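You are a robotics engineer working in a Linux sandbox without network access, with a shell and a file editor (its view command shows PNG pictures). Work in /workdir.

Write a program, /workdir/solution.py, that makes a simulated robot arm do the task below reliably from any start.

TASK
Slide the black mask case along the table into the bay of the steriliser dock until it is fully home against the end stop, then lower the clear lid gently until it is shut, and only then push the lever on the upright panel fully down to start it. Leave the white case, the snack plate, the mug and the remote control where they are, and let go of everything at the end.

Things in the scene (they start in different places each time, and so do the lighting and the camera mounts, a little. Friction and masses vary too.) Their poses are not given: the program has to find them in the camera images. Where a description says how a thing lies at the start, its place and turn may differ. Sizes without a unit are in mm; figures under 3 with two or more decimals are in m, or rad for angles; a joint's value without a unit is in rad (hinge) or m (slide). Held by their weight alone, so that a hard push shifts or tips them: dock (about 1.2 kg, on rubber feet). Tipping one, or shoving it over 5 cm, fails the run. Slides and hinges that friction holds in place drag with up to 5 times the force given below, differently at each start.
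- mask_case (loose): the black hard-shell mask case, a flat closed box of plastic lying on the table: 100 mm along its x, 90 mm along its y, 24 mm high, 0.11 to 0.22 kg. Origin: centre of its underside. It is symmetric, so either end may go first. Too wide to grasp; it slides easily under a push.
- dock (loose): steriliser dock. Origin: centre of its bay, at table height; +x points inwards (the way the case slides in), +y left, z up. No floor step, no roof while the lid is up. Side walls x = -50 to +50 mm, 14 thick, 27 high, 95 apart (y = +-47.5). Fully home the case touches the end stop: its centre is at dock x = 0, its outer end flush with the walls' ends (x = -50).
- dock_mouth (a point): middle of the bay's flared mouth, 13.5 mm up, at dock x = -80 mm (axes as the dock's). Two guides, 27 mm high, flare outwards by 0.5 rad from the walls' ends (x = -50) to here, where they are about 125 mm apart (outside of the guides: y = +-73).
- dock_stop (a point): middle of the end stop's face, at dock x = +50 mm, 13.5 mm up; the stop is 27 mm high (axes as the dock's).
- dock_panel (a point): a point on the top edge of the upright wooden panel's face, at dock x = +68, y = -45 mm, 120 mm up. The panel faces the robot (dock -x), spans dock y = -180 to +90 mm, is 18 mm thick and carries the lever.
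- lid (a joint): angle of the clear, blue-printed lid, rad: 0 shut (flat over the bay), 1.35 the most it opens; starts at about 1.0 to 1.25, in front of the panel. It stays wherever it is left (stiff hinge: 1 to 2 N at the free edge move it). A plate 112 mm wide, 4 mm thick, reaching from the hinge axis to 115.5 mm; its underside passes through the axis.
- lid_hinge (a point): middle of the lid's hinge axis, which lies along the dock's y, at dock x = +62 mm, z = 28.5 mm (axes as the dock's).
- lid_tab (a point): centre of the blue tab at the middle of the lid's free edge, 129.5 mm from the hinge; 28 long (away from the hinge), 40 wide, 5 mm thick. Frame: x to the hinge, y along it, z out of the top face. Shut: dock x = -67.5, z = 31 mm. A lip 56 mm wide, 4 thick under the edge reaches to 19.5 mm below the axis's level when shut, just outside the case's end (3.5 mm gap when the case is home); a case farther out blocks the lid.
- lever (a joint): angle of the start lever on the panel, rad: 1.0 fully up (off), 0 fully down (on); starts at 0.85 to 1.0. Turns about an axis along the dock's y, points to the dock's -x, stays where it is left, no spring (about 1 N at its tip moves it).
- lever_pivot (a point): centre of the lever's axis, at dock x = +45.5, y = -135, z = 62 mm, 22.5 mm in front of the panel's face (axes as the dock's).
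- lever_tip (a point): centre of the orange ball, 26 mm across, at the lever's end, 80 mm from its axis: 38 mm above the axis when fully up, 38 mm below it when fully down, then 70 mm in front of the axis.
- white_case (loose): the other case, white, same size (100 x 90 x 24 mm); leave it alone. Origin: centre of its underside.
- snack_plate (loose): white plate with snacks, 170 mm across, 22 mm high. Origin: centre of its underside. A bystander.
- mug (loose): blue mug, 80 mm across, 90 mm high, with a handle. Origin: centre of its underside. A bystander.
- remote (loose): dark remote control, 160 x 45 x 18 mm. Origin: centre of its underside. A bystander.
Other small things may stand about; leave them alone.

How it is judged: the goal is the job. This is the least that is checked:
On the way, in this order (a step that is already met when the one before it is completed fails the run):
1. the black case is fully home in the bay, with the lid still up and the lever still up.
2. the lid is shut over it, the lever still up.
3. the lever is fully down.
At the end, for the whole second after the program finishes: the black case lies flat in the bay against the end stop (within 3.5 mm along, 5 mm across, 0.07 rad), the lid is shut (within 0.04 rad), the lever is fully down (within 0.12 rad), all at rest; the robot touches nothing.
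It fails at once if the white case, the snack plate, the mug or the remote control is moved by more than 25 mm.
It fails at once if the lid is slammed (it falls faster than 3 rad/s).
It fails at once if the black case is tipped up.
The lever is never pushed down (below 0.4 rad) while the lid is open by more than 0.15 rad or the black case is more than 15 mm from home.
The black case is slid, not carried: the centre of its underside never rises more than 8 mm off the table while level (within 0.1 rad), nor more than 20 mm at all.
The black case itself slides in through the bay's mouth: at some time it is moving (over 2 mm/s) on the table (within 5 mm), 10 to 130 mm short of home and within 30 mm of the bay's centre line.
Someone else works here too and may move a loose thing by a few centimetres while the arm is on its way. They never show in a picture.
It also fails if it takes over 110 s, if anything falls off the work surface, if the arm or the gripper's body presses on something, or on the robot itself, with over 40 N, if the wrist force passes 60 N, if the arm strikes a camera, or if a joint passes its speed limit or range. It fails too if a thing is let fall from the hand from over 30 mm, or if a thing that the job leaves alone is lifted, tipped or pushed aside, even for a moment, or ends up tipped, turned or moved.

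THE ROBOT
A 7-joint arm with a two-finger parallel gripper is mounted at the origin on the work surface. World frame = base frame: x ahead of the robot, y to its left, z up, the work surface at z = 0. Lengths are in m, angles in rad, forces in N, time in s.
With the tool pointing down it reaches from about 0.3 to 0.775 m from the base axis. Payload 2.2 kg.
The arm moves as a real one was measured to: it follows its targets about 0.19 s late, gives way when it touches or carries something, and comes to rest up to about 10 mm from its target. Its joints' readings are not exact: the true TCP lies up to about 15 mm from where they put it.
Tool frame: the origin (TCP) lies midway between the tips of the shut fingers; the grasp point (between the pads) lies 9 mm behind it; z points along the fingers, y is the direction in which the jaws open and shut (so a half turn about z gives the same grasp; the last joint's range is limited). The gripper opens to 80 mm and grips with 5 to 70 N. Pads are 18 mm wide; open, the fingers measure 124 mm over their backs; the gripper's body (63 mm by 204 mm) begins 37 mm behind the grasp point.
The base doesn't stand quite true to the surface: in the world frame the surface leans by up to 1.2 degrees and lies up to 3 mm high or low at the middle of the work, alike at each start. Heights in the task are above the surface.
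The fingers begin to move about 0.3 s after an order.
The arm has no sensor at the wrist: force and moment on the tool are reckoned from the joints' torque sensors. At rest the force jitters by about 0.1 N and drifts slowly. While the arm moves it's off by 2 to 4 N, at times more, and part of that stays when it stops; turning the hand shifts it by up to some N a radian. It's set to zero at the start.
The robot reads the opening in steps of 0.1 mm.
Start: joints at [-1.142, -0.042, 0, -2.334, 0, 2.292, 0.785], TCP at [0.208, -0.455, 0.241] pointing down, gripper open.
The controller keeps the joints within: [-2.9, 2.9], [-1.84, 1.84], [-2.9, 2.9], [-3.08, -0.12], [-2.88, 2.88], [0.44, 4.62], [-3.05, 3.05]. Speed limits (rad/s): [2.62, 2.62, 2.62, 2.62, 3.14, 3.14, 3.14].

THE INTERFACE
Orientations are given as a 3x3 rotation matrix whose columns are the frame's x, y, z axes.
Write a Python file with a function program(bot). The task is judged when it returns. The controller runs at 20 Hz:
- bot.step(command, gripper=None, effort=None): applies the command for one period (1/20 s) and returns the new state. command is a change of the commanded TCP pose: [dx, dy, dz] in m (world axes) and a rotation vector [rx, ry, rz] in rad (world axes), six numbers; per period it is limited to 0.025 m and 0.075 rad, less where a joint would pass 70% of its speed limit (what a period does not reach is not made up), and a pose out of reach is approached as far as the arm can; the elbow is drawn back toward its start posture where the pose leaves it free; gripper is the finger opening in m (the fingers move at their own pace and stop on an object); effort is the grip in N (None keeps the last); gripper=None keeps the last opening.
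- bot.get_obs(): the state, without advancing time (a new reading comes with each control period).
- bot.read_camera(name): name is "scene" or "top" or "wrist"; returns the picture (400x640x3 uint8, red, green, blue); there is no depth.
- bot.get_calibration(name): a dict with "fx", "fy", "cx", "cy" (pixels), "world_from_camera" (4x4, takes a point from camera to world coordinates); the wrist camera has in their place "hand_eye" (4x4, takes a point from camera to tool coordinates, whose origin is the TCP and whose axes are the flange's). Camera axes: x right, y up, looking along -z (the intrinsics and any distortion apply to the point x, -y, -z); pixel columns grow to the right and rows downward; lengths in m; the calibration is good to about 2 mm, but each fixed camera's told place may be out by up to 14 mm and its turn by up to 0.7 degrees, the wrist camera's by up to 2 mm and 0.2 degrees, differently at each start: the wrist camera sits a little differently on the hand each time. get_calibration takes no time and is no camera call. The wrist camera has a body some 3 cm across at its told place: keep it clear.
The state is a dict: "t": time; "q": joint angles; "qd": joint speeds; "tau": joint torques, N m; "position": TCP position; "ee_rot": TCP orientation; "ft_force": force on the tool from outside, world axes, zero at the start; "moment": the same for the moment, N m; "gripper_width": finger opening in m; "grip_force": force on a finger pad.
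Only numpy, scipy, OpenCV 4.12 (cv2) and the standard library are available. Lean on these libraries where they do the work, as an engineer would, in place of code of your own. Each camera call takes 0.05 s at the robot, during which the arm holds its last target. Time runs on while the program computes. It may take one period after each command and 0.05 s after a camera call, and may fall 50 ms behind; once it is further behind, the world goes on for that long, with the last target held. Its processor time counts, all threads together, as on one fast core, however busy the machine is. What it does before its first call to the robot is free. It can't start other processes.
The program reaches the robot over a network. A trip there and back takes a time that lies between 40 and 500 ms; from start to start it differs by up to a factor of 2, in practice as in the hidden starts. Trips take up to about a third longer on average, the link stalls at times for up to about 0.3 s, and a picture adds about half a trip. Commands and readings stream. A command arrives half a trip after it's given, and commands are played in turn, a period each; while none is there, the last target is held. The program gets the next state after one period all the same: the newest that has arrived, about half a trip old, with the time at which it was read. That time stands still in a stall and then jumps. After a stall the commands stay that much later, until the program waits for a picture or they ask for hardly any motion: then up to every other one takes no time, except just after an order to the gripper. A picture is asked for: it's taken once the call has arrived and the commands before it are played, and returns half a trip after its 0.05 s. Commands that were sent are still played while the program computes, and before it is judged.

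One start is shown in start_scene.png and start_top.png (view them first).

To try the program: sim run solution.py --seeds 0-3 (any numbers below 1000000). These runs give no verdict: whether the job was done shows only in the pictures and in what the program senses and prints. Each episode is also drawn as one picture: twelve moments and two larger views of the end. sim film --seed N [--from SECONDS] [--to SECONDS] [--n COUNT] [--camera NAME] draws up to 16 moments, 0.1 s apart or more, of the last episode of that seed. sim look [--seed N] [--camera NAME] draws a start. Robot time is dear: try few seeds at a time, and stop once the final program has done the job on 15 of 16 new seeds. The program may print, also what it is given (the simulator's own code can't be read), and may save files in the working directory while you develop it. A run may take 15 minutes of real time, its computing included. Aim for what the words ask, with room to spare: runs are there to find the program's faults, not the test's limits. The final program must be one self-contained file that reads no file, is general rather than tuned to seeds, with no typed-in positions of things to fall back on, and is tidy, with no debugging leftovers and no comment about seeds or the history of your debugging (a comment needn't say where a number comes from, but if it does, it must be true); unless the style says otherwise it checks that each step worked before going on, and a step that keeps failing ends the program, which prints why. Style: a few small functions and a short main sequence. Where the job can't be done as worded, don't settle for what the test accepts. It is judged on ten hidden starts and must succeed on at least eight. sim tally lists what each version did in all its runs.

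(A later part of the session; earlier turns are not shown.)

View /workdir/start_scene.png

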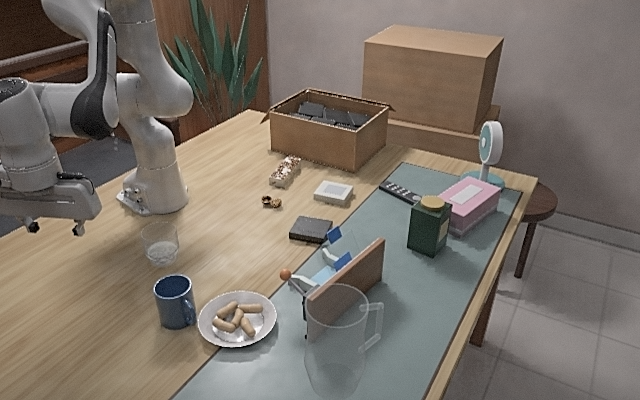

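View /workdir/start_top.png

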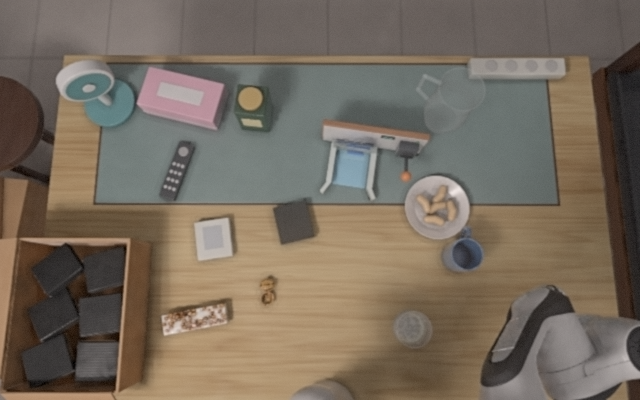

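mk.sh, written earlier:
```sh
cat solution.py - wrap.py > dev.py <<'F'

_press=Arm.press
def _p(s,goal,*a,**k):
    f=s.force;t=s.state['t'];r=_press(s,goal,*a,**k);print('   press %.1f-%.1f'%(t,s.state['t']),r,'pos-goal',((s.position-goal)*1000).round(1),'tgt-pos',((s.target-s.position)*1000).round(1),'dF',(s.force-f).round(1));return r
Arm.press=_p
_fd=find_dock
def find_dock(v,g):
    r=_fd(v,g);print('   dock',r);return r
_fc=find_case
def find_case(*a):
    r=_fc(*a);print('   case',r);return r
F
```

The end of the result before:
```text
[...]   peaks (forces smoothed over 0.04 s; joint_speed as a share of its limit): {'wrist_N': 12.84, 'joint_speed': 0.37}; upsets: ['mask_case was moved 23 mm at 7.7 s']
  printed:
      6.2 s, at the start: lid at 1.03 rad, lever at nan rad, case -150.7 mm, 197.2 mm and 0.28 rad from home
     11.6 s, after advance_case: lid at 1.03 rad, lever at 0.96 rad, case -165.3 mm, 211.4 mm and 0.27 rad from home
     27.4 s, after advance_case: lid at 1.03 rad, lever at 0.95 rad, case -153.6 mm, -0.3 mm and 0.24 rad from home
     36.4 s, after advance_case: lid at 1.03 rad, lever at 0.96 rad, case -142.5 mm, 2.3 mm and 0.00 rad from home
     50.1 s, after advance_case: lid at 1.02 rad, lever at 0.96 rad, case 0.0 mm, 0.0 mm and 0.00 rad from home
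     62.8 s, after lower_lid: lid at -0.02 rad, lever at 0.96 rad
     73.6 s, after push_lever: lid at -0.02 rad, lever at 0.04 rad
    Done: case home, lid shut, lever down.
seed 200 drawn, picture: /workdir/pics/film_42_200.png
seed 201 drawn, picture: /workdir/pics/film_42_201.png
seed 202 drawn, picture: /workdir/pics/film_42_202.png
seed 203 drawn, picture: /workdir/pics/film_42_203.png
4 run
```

```bash
cd /workdir; sim run solution.py --seeds 204-209
```

View /workdir/pics/film_42_203.png

```text
seed 204: ran (67.81 s, 2.14 s of it while the program computed)
  peaks (forces smoothed over 0.04 s; joint_speed as a share of its limit): {'wrist_N': 11.1, 'joint_speed': 0.37}
  printed:
      5.8 s, at the start: lid at 1.20 rad, lever at 0.91 rad, case -156.7 mm, 99.3 mm and -0.38 rad from home
     18.7 s, after advance_case: lid at 1.20 rad, lever at 0.93 rad, case -156.1 mm, 7.5 mm and -0.40 rad from home
     28.6 s, after advance_case: lid at 1.20 rad, lever at 0.93 rad, case -138.2 mm, 3.1 mm and 0.03 rad from home
     42.2 s, after advance_case: lid at 1.19 rad, lever at 0.93 rad, case 1.5 mm, 0.0 mm and 0.00 rad from home
     55.5 s, after lower_lid: lid at -0.04 rad, lever at 0.93 rad
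     66.3 s, after push_lever: lid at -0.05 rad, lever at 0.04 rad
    Done: case home, lid shut, lever down.
seed 205: ran (71.67 s, 2.52 s of it while the program computed)
  peaks (forces smoothed over 0.04 s; joint_speed as a share of its limit): {'wrist_N': 10.73, 'joint_speed': 0.37}; upsets: ['mask_case was moved 21 mm at 7.0 s']
  printed:
      6.1 s, at the start: lid at 1.07 rad, lever at 0.82 rad, case -160.2 mm, 30.1 mm and 0.48 rad from home
     10.1 s, after advance_case: lid at 1.07 rad, lever at 0.84 rad, case -161.8 mm, 8.8 mm and 0.48 rad from home
     20.6 s, after advance_case: lid at 1.08 rad, lever at 0.84 rad, case -158.3 mm, -9.0 mm and 0.46 rad from home
     31.1 s, after advance_case: lid at 1.08 rad, lever at 0.84 rad, case -138.2 mm, -3.6 mm and -0.00 rad from home
     45.3 s, after advance_case: lid at 1.07 rad, lever at 0.84 rad, case 1.8 mm, 0.0 mm and 0.00 rad from home
     58.6 s, after lower_lid: lid at -0.02 rad, lever at 0.84 rad
     70.2 s, after push_lever: lid at -0.02 rad, lever at 0.02 rad
    Done: case home, lid shut, lever down.
seed 206: ran (70.75 s, 2.71 s of it while the program computed)
  peaks (forces smoothed over 0.04 s; joint_speed as a share of its limit): {'wrist_N': 10.57, 'joint_speed': 0.38}; upsets: ['mask_case was moved 22 mm at 7.1 s']
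  printed:
      5.9 s, at the start: lid at 1.06 rad, lever at nan rad, case -150.4 mm, -119.7 mm and 0.50 rad from home
     10.2 s, after advance_case: lid at 1.06 rad, lever at 0.95 rad, case -159.2 mm, -99.5 mm and 0.50 rad from home
     22.1 s, after advance_case: lid at 1.06 rad, lever at 0.95 rad, case -157.7 mm, -12.8 mm and 0.53 rad from home
     32.7 s, after advance_case: lid at 1.05 rad, lever at 0.95 rad, case -137.6 mm, -5.5 mm and -0.01 rad from home
     46.1 s, after advance_case: lid at 1.05 rad, lever at 0.95 rad, case 0.0 mm, 0.0 mm and 0.00 rad from home
     58.6 s, after lower_lid: lid at -0.03 rad, lever at 0.95 rad
     69.2 s, after push_lever: lid at -0.02 rad, lever at 0.03 rad
    Done: case home, lid shut, lever down.
seed 207: ran (65.18 s, 2.21 s of it while the program computed)
  peaks (forces smoothed over 0.04 s; joint_speed as a share of its limit): {'wrist_N': 10.41, 'joint_speed': 0.38}; upsets: ['mask_case was moved 16 mm at 4.0 s']
  printed:
      5.9 s, at the start: lid at 1.15 rad, lever at 0.88 rad, case -155.5 mm, 9.3 mm and -0.26 rad from home
     15.3 s, after advance_case: lid at 1.16 rad, lever at 0.89 rad, case -145.5 mm, 8.6 mm and -0.03 rad from home
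     26.3 s, after advance_case: lid at 1.16 rad, lever at 0.89 rad, case -153.1 mm, -0.5 mm and -0.04 rad from home
     40.4 s, after advance_case: lid at 1.15 rad, lever at 0.89 rad, case 1.0 mm, 0.0 mm and 0.00 rad from home
     52.6 s, after lower_lid: lid at -0.03 rad, lever at 0.89 rad
     63.7 s, after push_lever: lid at -0.04 rad, lever at 0.00 rad
    Done: case home, lid shut, lever down.
seed 208: ran (71.13 s, 1.8 s of it while the program computed)
  peaks (forces smoothed over 0.04 s; joint_speed as a share of its limit): {'wrist_N': 11.98, 'joint_speed': 0.36}
  printed:
      5.9 s, at the start: lid at 0.97 rad, lever at 0.86 rad, case -159.1 mm, -178.8 mm and -0.21 rad from home
     21.2 s, after advance_case: lid at 1.22 rad, lever at 0.88 rad, case -158.9 mm, -0.9 mm and -0.20 rad from home
     30.6 s, after advance_case: lid at 1.22 rad, lever at 0.88 rad, case -150.0 mm, -1.4 mm and -0.02 rad from home
     45.2 s, after advance_case: lid at 1.22 rad, lever at 0.88 rad, case -0.5 mm, 0.0 mm and 0.00 rad from home
     57.8 s, after lower_lid: lid at -0.02 rad, lever at 0.88 rad
     69.6 s, after push_lever: lid at -0.03 rad, lever at 0.01 rad
    Done: case home, lid shut, lever down.
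seed 209: ran (67.02 s, 1.97 s of it while the program computed)
  peaks (forces smoothed over 0.04 s; joint_speed as a share of its limit): {'wrist_N': 9.31, 'joint_speed': 0.36}
  printed:
      5.8 s, at the start: lid at 1.20 rad, lever at 0.94 rad, case -167.7 mm, 48.2 mm and 0.37 rad from home
     17.3 s, after advance_case: lid at 1.20 rad, lever at 0.93 rad, case -158.2 mm, -4.2 mm and 0.36 rad from home
     27.1 s, after advance_case: lid at 1.20 rad, lever at 0.93 rad, case -143.0 mm, -0.9 mm and 0.01 rad from home
     40.8 s, after advance_case: lid at 1.19 rad, lever at 0.93 rad, case 1.3 mm, -0.0 mm and 0.00 rad from home
     54.1 s, after lower_lid: lid at -0.04 rad, lever at 0.93 rad
     65.5 s, after push_lever: lid at -0.04 rad, lever at 0.02 rad
    Done: case home, lid shut, lever down.
seed 204 drawn, picture: /workdir/pics/film_48_204.png
seed 205 drawn, picture: /workdir/pics/film_48_205.png
seed 206 drawn, picture: /workdir/pics/film_48_206.png
seed 207 drawn, picture: /workdir/pics/film_48_207.png
seed 208 drawn, picture: /workdir/pics/film_48_208.png
seed 209 drawn, picture: /workdir/pics/film_48_209.png
6 run
```

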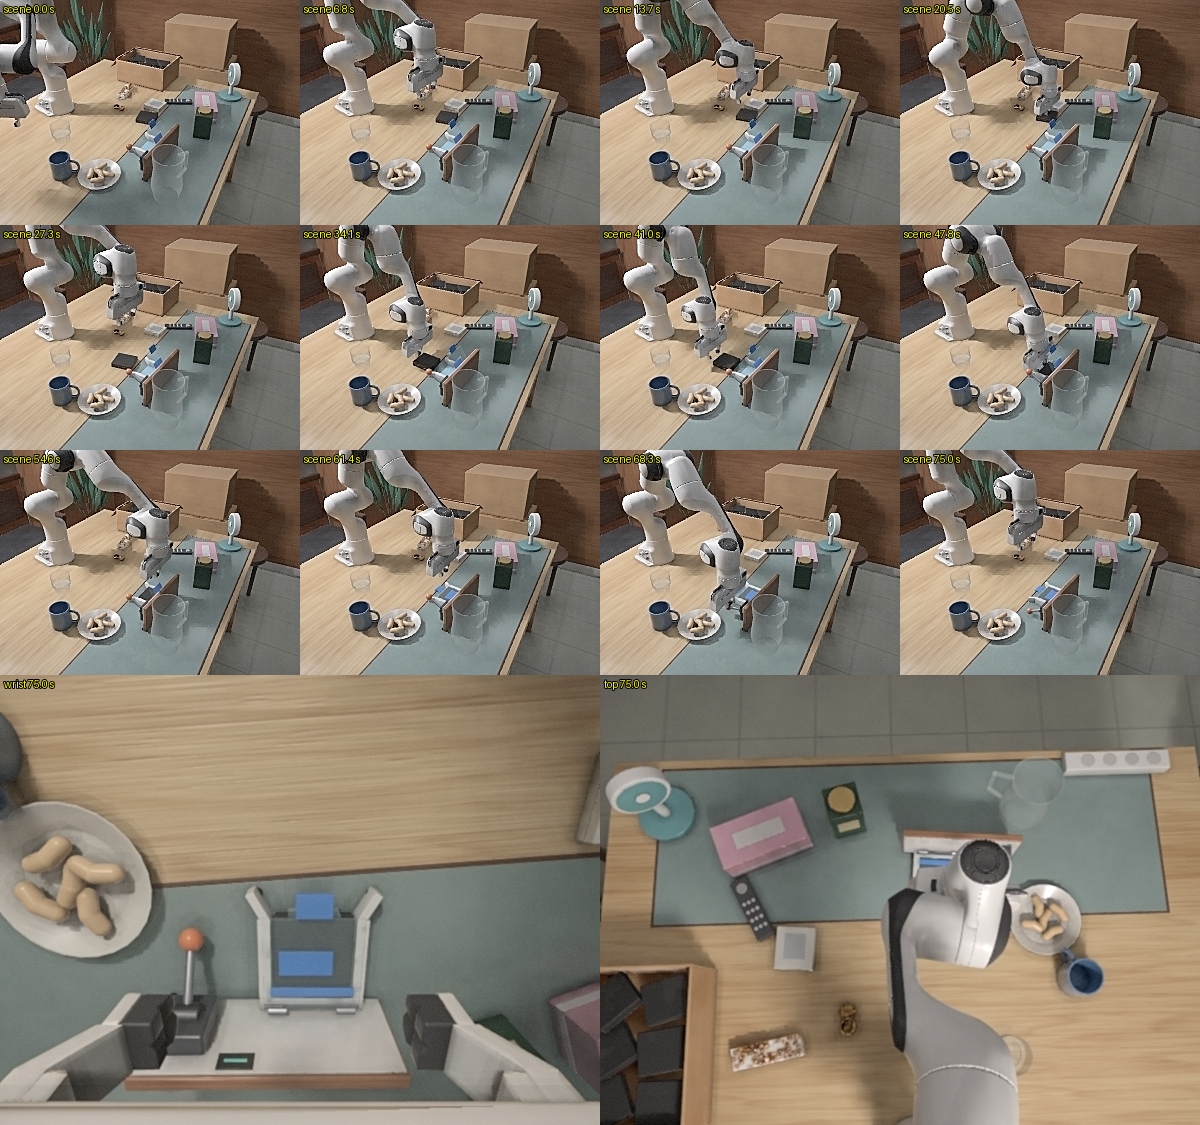

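```bash
cd /workdir; sim film --seed 208 --from 5 --to 21 --n 12; sim run solution.py --seeds 210-215; ls -t pics | head -8
```

```text
picture: /workdir/pics/part_1_208.png
seed 210: ran (69.87 s, 2.87 s of it while the program computed)
  peaks (forces smoothed over 0.04 s; joint_speed as a share of its limit): {'wrist_N': 8.37, 'joint_speed': 0.36}; upsets: ['mask_case was moved 23 mm at 7.7 s']
  printed:
      6.5 s, at the start: lid at 1.19 rad, lever at 0.96 rad, case -164.5 mm, 84.1 mm and 0.15 rad from home
     10.8 s, after advance_case: lid at 1.18 rad, lever at 0.96 rad, case -184.6 mm, 74.0 mm and 0.14 rad from home
     22.8 s, after advance_case: lid at 1.19 rad, lever at 0.95 rad, case -156.4 mm, 0.1 mm and 0.13 rad from home
     31.8 s, after advance_case: lid at 1.19 rad, lever at 0.96 rad, case -150.5 mm, 0.8 mm and 0.01 rad from home
     45.3 s, after advance_case: lid at 1.18 rad, lever at 0.95 rad, case 1.0 mm, 0.0 mm and 0.00 rad from home
     57.6 s, after lower_lid: lid at -0.03 rad, lever at 0.95 rad
     68.4 s, after push_lever: lid at -0.03 rad, lever at 0.01 rad
    Done: case home, lid shut, lever down.
seed 211: ran (73.93 s, 2.99 s of it while the program computed)
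  peaks (forces smoothed over 0.04 s; joint_speed as a share of its limit): {'wrist_N': 11.11, 'joint_speed': 0.37}; upsets: ['mask_case was moved 22 mm at 7.9 s']
  printed:
      6.5 s, at the start: lid at 1.08 rad, lever at 0.92 rad, case -177.9 mm, 33.7 mm and -0.20 rad from home
     11.3 s, after advance_case: lid at 1.08 rad, lever at 0.96 rad, case -155.9 mm, 39.7 mm and -0.21 rad from home
     23.2 s, after advance_case: lid at 1.08 rad, lever at 0.96 rad, case -156.7 mm, 5.5 mm and -0.24 rad from home
     32.9 s, after advance_case: lid at 1.08 rad, lever at 0.96 rad, case -149.2 mm, 3.7 mm and -0.02 rad from home
     47.7 s, after advance_case: lid at 1.07 rad, lever at 0.96 rad, case 0.5 mm, 0.0 mm and 0.00 rad from home
     61.1 s, after lower_lid: lid at -0.04 rad, lever at 0.96 rad
     72.4 s, after push_lever: lid at -0.04 rad, lever at 0.05 rad
    Done: case home, lid shut, lever down.
seed 212: ran (56.91 s, 1.76 s of it while the program computed)
  peaks (forces smoothed over 0.04 s; joint_speed as a share of its limit): {'wrist_N': 8.45, 'joint_speed': 0.36}
  printed:
      5.8 s, at the start: lid at 1.09 rad, lever at 0.85 rad, case -178.8 mm, -76.9 mm and 0.03 rad from home
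     17.8 s, after advance_case: lid at 1.09 rad, lever at 0.85 rad, case -158.2 mm, -4.0 mm and 0.07 rad from home
     31.5 s, after advance_case: lid at 1.08 rad, lever at 0.85 rad, case 1.5 mm, 0.0 mm and 0.00 rad from home
     44.7 s, after lower_lid: lid at -0.03 rad, lever at 0.84 rad
     55.4 s, after push_lever: lid at -0.02 rad, lever at 0.03 rad
    Done: case home, lid shut, lever down.
seed 213: ran (69.21 s, 2.26 s of it while the program computed)
  peaks (forces smoothed over 0.04 s; joint_speed as a share of its limit): {'wrist_N': 8.25, 'joint_speed': 0.36}
  printed:
      6.0 s, at the start: lid at 1.21 rad, lever at nan rad, case -195.0 mm, -34.7 mm and 0.66 rad from home
     17.8 s, after advance_case: lid at 1.20 rad, lever at 0.99 rad, case -160.3 mm, -17.0 mm and 0.74 rad from home
     29.4 s, after advance_case: lid at 1.21 rad, lever at 0.99 rad, case -129.6 mm, -4.0 mm and -0.03 rad from home
     43.1 s, after advance_case: lid at 1.20 rad, lever at 0.98 rad, case 1.8 mm, -0.0 mm and 0.00 rad from home
     56.1 s, after lower_lid: lid at -0.03 rad, lever at 0.98 rad
     67.7 s, after push_lever: lid at -0.04 rad, lever at 0.01 rad
    Done: case home, lid shut, lever down.
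seed 214: ran (71.77 s, 2.52 s of it while the program computed)
  peaks (forces smoothed over 0.04 s; joint_speed as a share of its limit): {'wrist_N': 8.19, 'joint_speed': 0.37}; upsets: ['mask_case was moved 24 mm at 7.0 s']
  printed:
      6.0 s, at the start: lid at 1.11 rad, lever at 0.85 rad, case -175.4 mm, 44.3 mm and -0.47 rad from home
     10.5 s, after advance_case: lid at 1.10 rad, lever at 0.85 rad, case -164.4 mm, 23.6 mm and -0.47 rad from home
     21.7 s, after advance_case: lid at 1.10 rad, lever at 0.85 rad, case -157.4 mm, 9.5 mm and -0.48 rad from home
     32.3 s, after advance_case: lid at 1.10 rad, lever at 0.85 rad, case -135.4 mm, 3.7 mm and 0.02 rad from home
     46.1 s, after advance_case: lid at 1.10 rad, lever at 0.85 rad, case 0.3 mm, 0.0 mm and 0.00 rad from home
     59.0 s, after lower_lid: lid at -0.01 rad, lever at 0.85 rad
     70.2 s, after push_lever: lid at -0.03 rad, lever at 0.00 rad
    Done: case home, lid shut, lever down.
seed 215: ran (66.96 s, 1.96 s of it while the program computed)
  peaks (forces smoothed over 0.04 s; joint_speed as a share of its limit): {'wrist_N': 9.2, 'joint_speed': 0.38}; upsets: ['mask_case was moved 25 mm at 4.0 s']
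  printed:
      5.9 s, at the start: lid at 1.21 rad, lever at nan rad, case -171.4 mm, -9.6 mm and -0.47 rad from home
     16.7 s, after advance_case: lid at 1.21 rad, lever at 0.95 rad, case -161.1 mm, 7.4 mm and -0.43 rad from home
     27.0 s, after advance_case: lid at 1.22 rad, lever at 0.94 rad, case -142.0 mm, 3.1 mm and 0.03 rad from home
     40.9 s, after advance_case: lid at 1.21 rad, lever at 0.94 rad, case 1.0 mm, 0.0 mm and 0.00 rad from home
     53.8 s, after lower_lid: lid at -0.02 rad, lever at 0.95 rad
     65.4 s, after push_lever: lid at -0.02 rad, lever at 0.04 rad
    Done: case home, lid shut, lever down.
seed 210 drawn, picture: /workdir/pics/film_54_210.png
seed 211 drawn, picture: /workdir/pics/film_54_211.png
seed 212 drawn, picture: /workdir/pics/film_54_212.png
seed 213 drawn, picture: /workdir/pics/film_54_213.png
seed 214 drawn, picture: /workdir/pics/film_54_214.png
seed 215 drawn, picture: /workdir/pics/film_54_215.png
6 run
film_54_215.png
film_54_214.png
film_54_213.png
film_54_212.png
film_54_211.png
film_54_210.png
part_1_208.png
film_48_209.png
```

```bash
cd /workdir; python3 - <<'E'
import cv2,glob,numpy as np
W=[];Df=[]
for s in range(200,216):
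    im=cv2.imread(glob.glob(f'pics/film_*_{s}.png')[0])
    w=cv2.resize(im[675:1125,0:600],(480,360),interpolation=cv2.INTER_AREA);cv2.putText(w,str(s),(5,40),0,.8,(0,0,255),2);W.append(w)
    a,b=im[0:225,0:300],im[450:675,900:1200]
    g=lambda x:cv2.cvtColor(x,cv2.COLOR_BGR2GRAY)
    d=cv2.resize(np.dstack([g(b),g(b),g(a)])[50:215,30:270],(480,330),interpolation=cv2.INTER_CUBIC);cv2.putText(d,str(s),(5,20),0,.7,(0,255,255),2);Df.append(d)
for n,L in(('m.png',W),('m2.png',Df)):cv2.imwrite(n,np.vstack([np.hstack(L[i:i+4]) for i in range(0,16,4)]))
E
sim tally solution.py | tail -30
```

View /workdir/m.png

View /workdir/m2.png

View /workdir/pics/part_1_208.png

```text
versions 1-1: 1 runs
version 2, probe2.py: 5 runs, on seeds 2-6; peak wrist force 1 N, highest fall 0 mm, largest shift of a thing to be left alone 0 mm
version 3, dev.py: 2 runs, on seeds 0,5; peak wrist force 13 N, highest fall 0 mm, largest shift of a thing to be left alone 0 mm
version 4, dev.py: 4 runs, on seeds 0,2,4,7; peak wrist force 60 N, highest fall 0 mm, largest shift of a thing to be left alone 0 mm
version 5, dev.py: 3 runs, on seeds 2-4; peak wrist force 8 N, highest fall 0 mm, largest shift of a thing to be left alone 0 mm
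version 6, dev.py: 3 runs, on seeds 3-4,7; peak wrist force 12 N, highest fall 0 mm, largest shift of a thing to be left alone 0 mm
version 7, solution.py: 4 runs, on seeds 100-103; peak wrist force 12 N, highest fall 0 mm, largest shift of a thing to be left alone 0 mm
version 8, dev.py: 4 runs, on seeds 100-103; peak wrist force 2 N, highest fall 0 mm, largest shift of a thing to be left alone 0 mm
version 9, dev.py: 4 runs, on seeds 100,103-105; peak wrist force 11 N, highest fall 0 mm, largest shift of a thing to be left alone 0 mm
version 10, dev.py: 2 runs, on seeds 7,100; peak wrist force 21 N, highest fall 0 mm, largest shift of a thing to be left alone 0 mm
version 11, dev.py: 3 runs, on seeds 2,5,100; peak wrist force 12 N, highest fall 0 mm, largest shift of a thing to be left alone 0 mm
version 12, dev.py: 3 runs, on seeds 5,100,106; peak wrist force 9 N, highest fall 0 mm, largest shift of a thing to be left alone 0 mm
version 13, solution.py as it stands: 16 runs, on seeds 200-215; peak wrist force 13 N, highest fall 0 mm, largest shift of a thing to be left alone 0 mm
```

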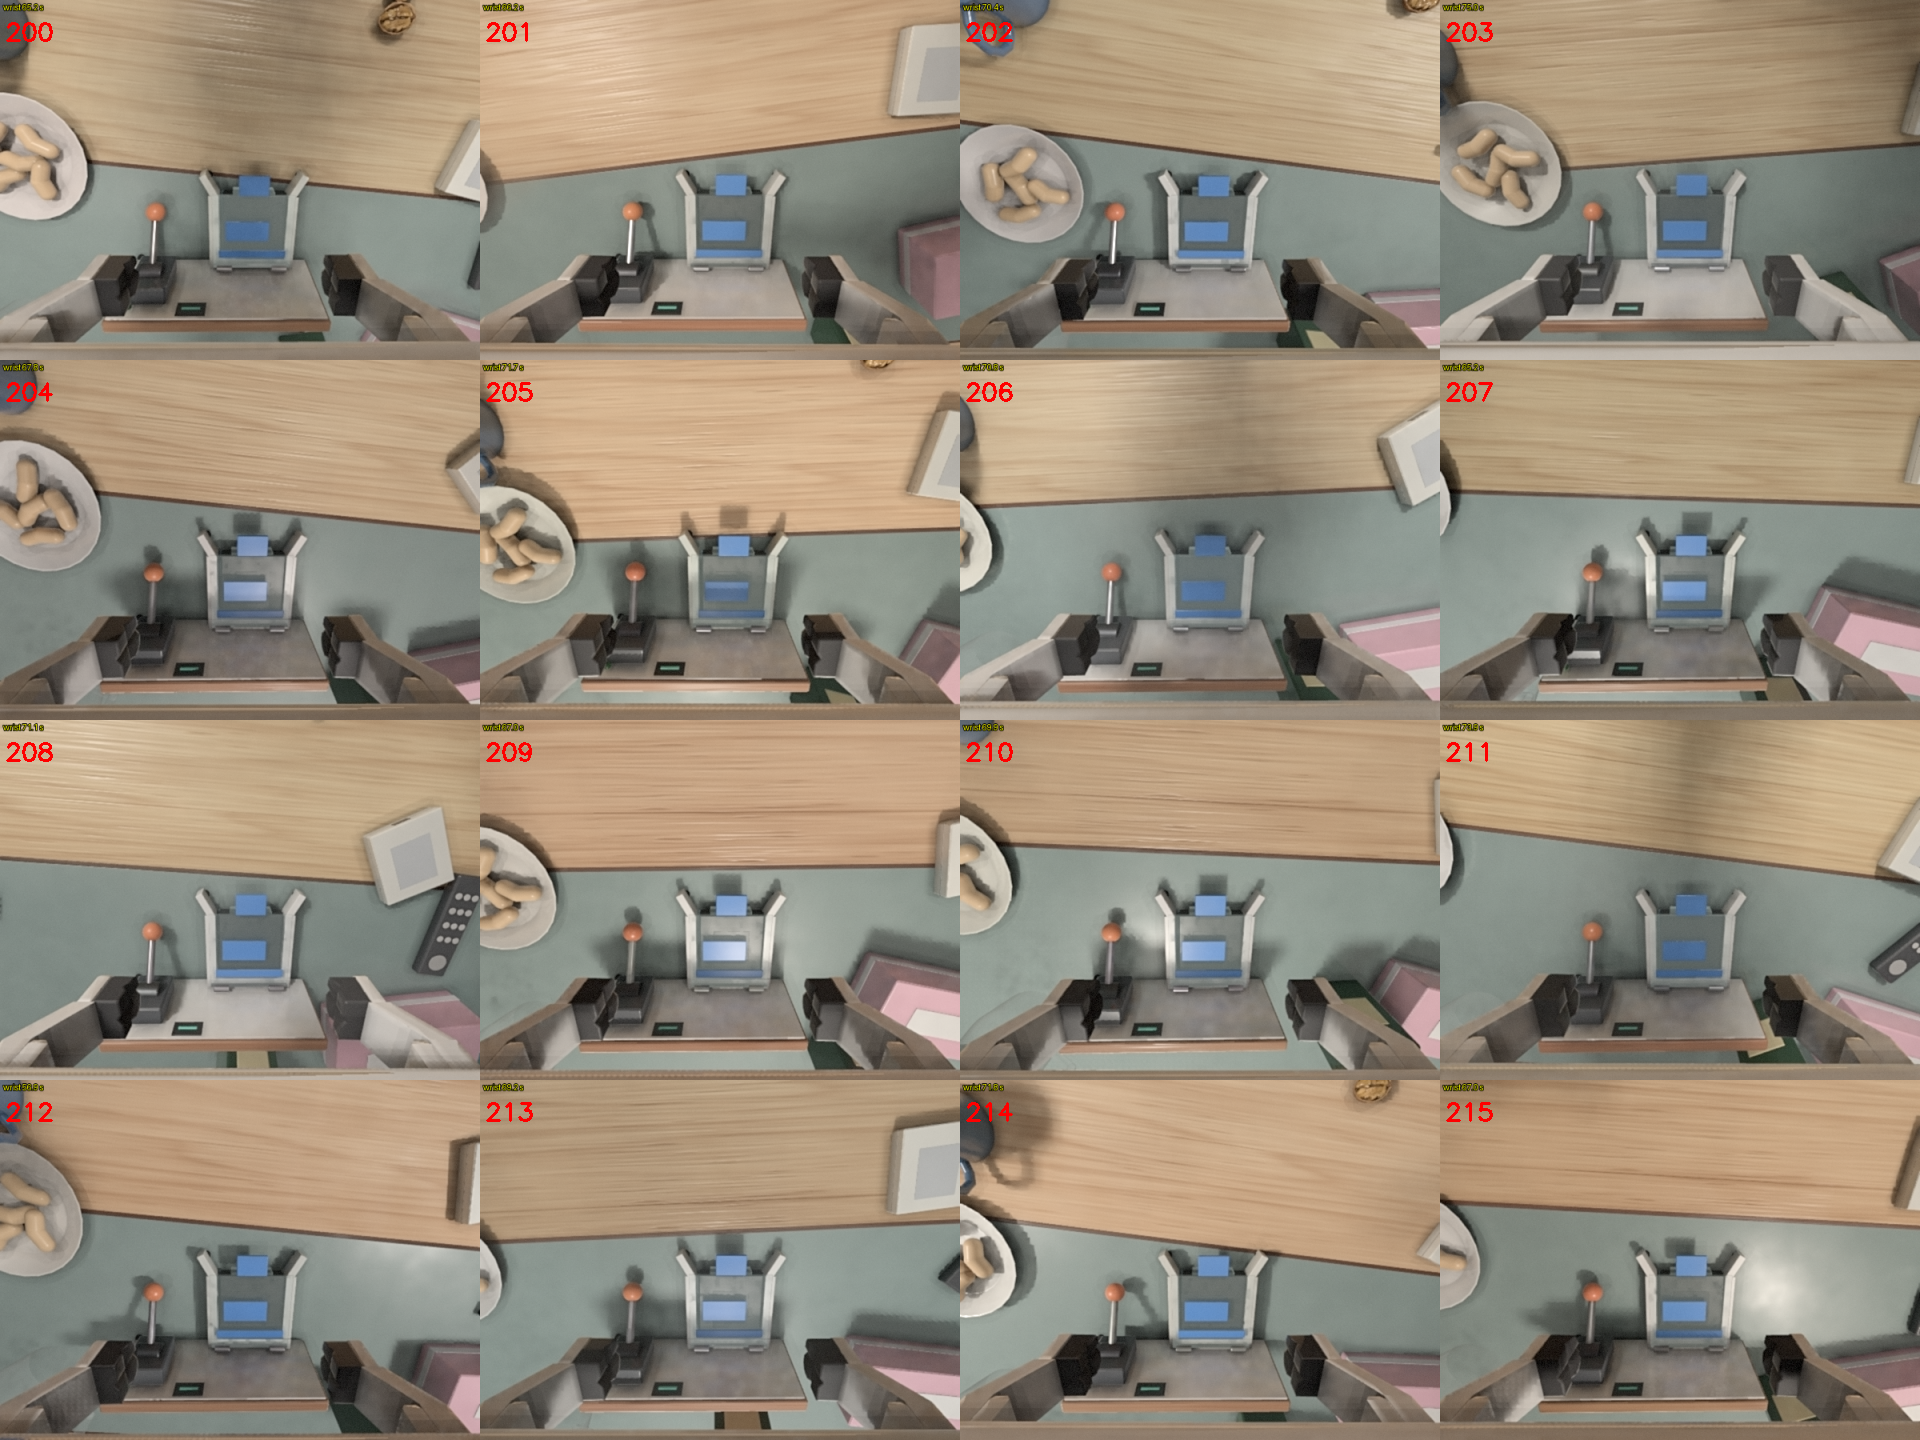

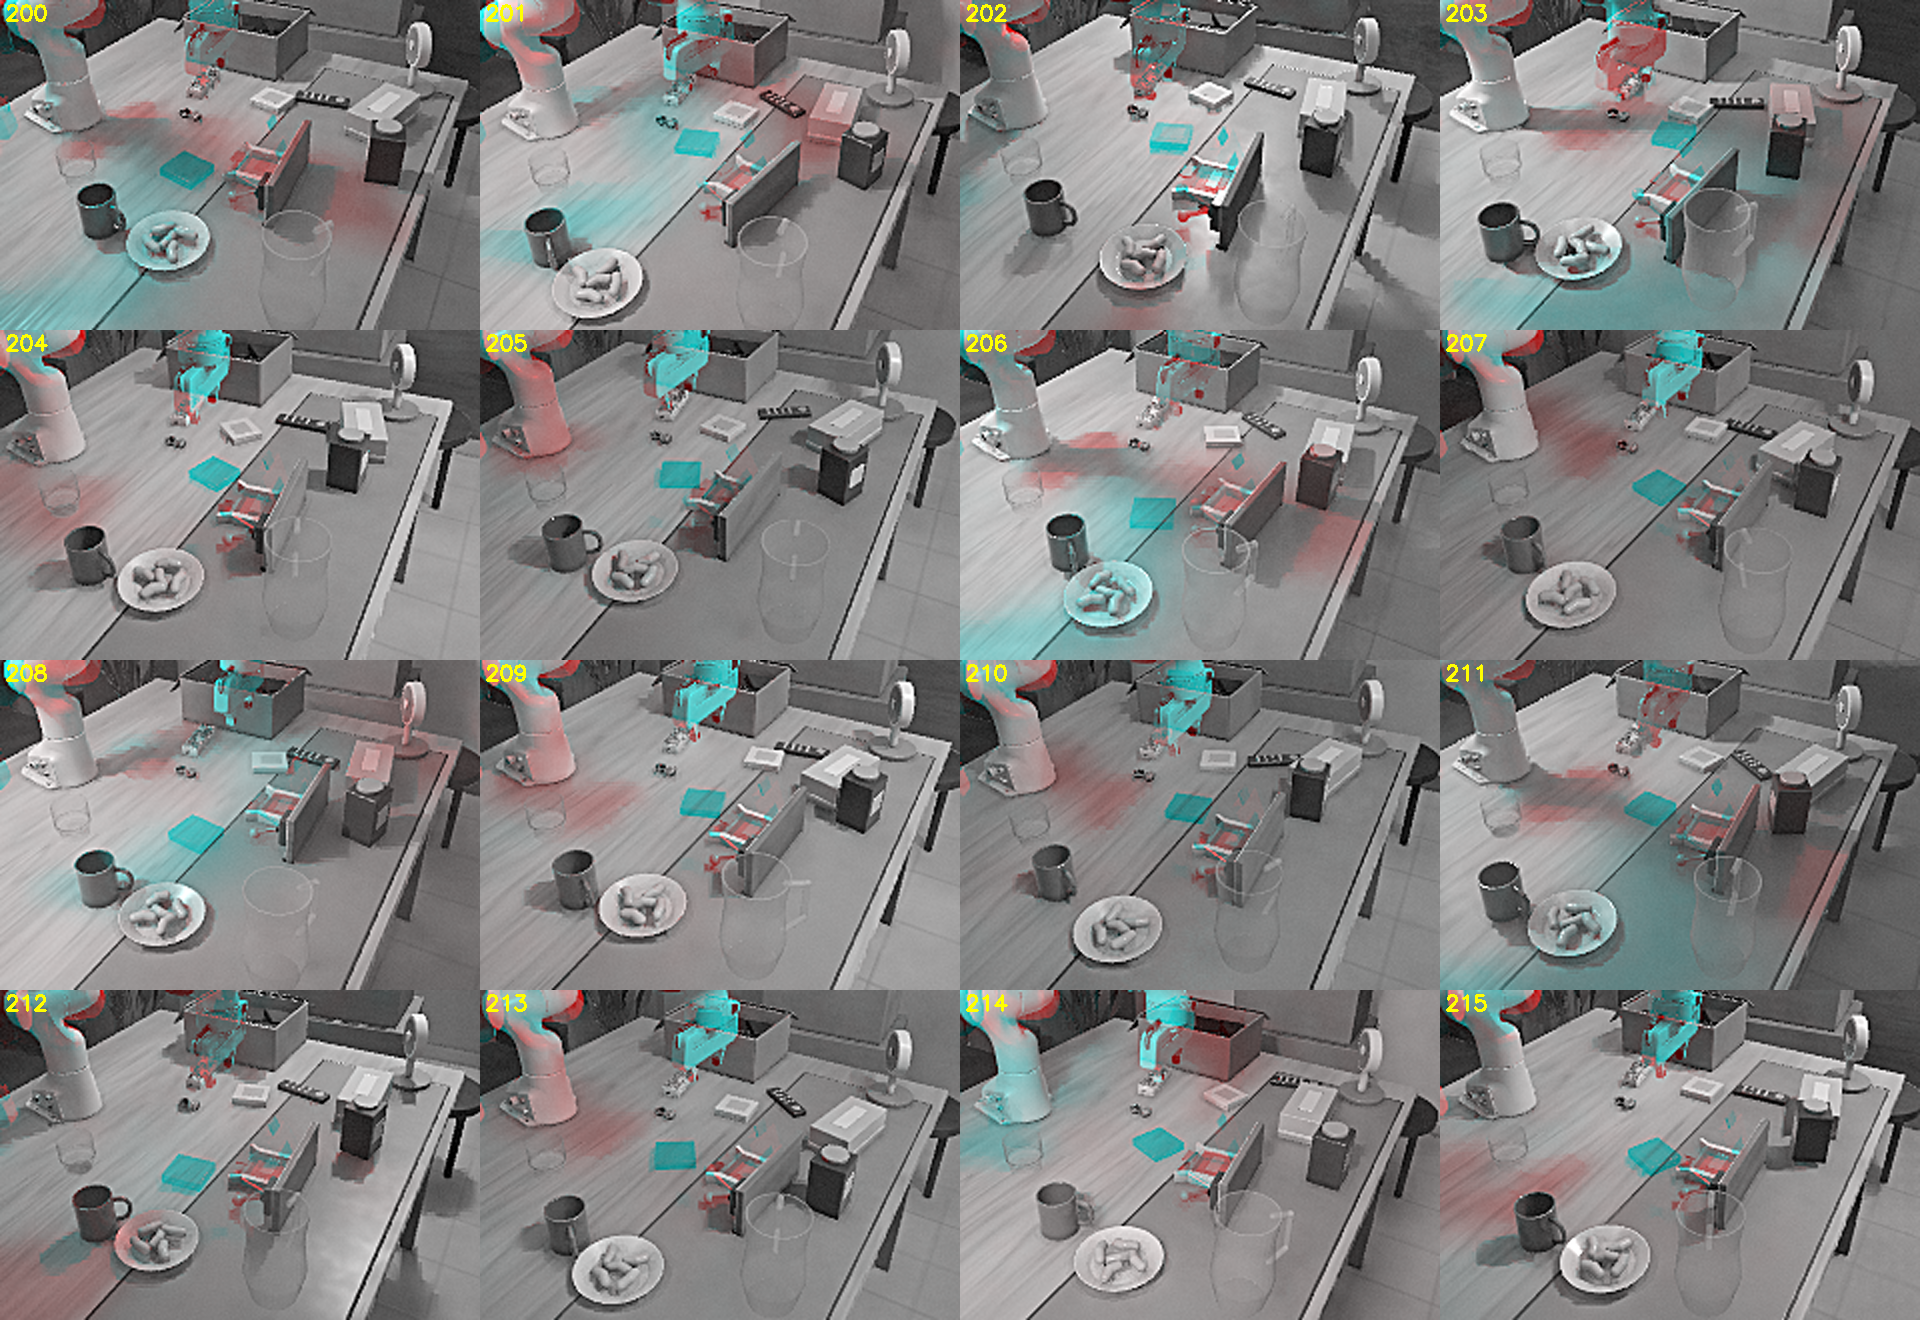

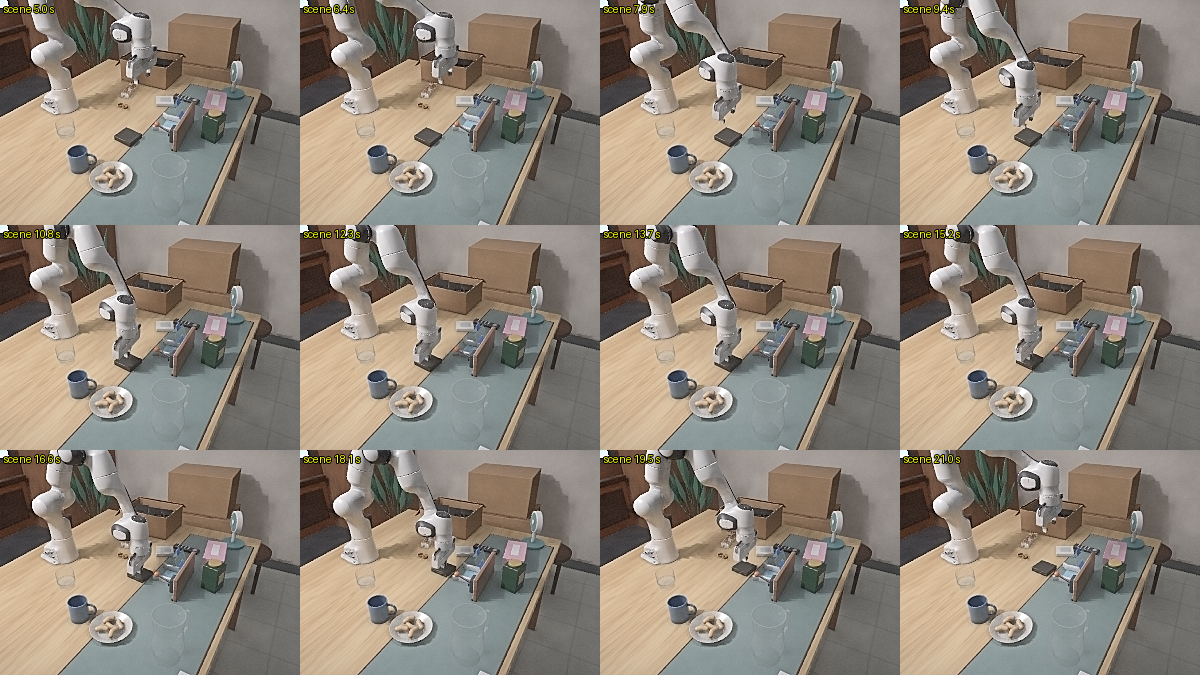

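```bash
cd /workdir; rm -rf d __pycache__ dev.py ed.py exp1.py mk.sh probe*.py t[0-9].py v1.py vis.py wrap.py m.png m2.png; ls; sim tally solution.py | tail -1
```

```text
pics
solution.py
start_scene.png
start_top.png
version 13, solution.py as it stands: 16 runs, on seeds 200-215; peak wrist force 13 N, highest fall 0 mm, largest shift of a thing to be left alone 0 mm
```

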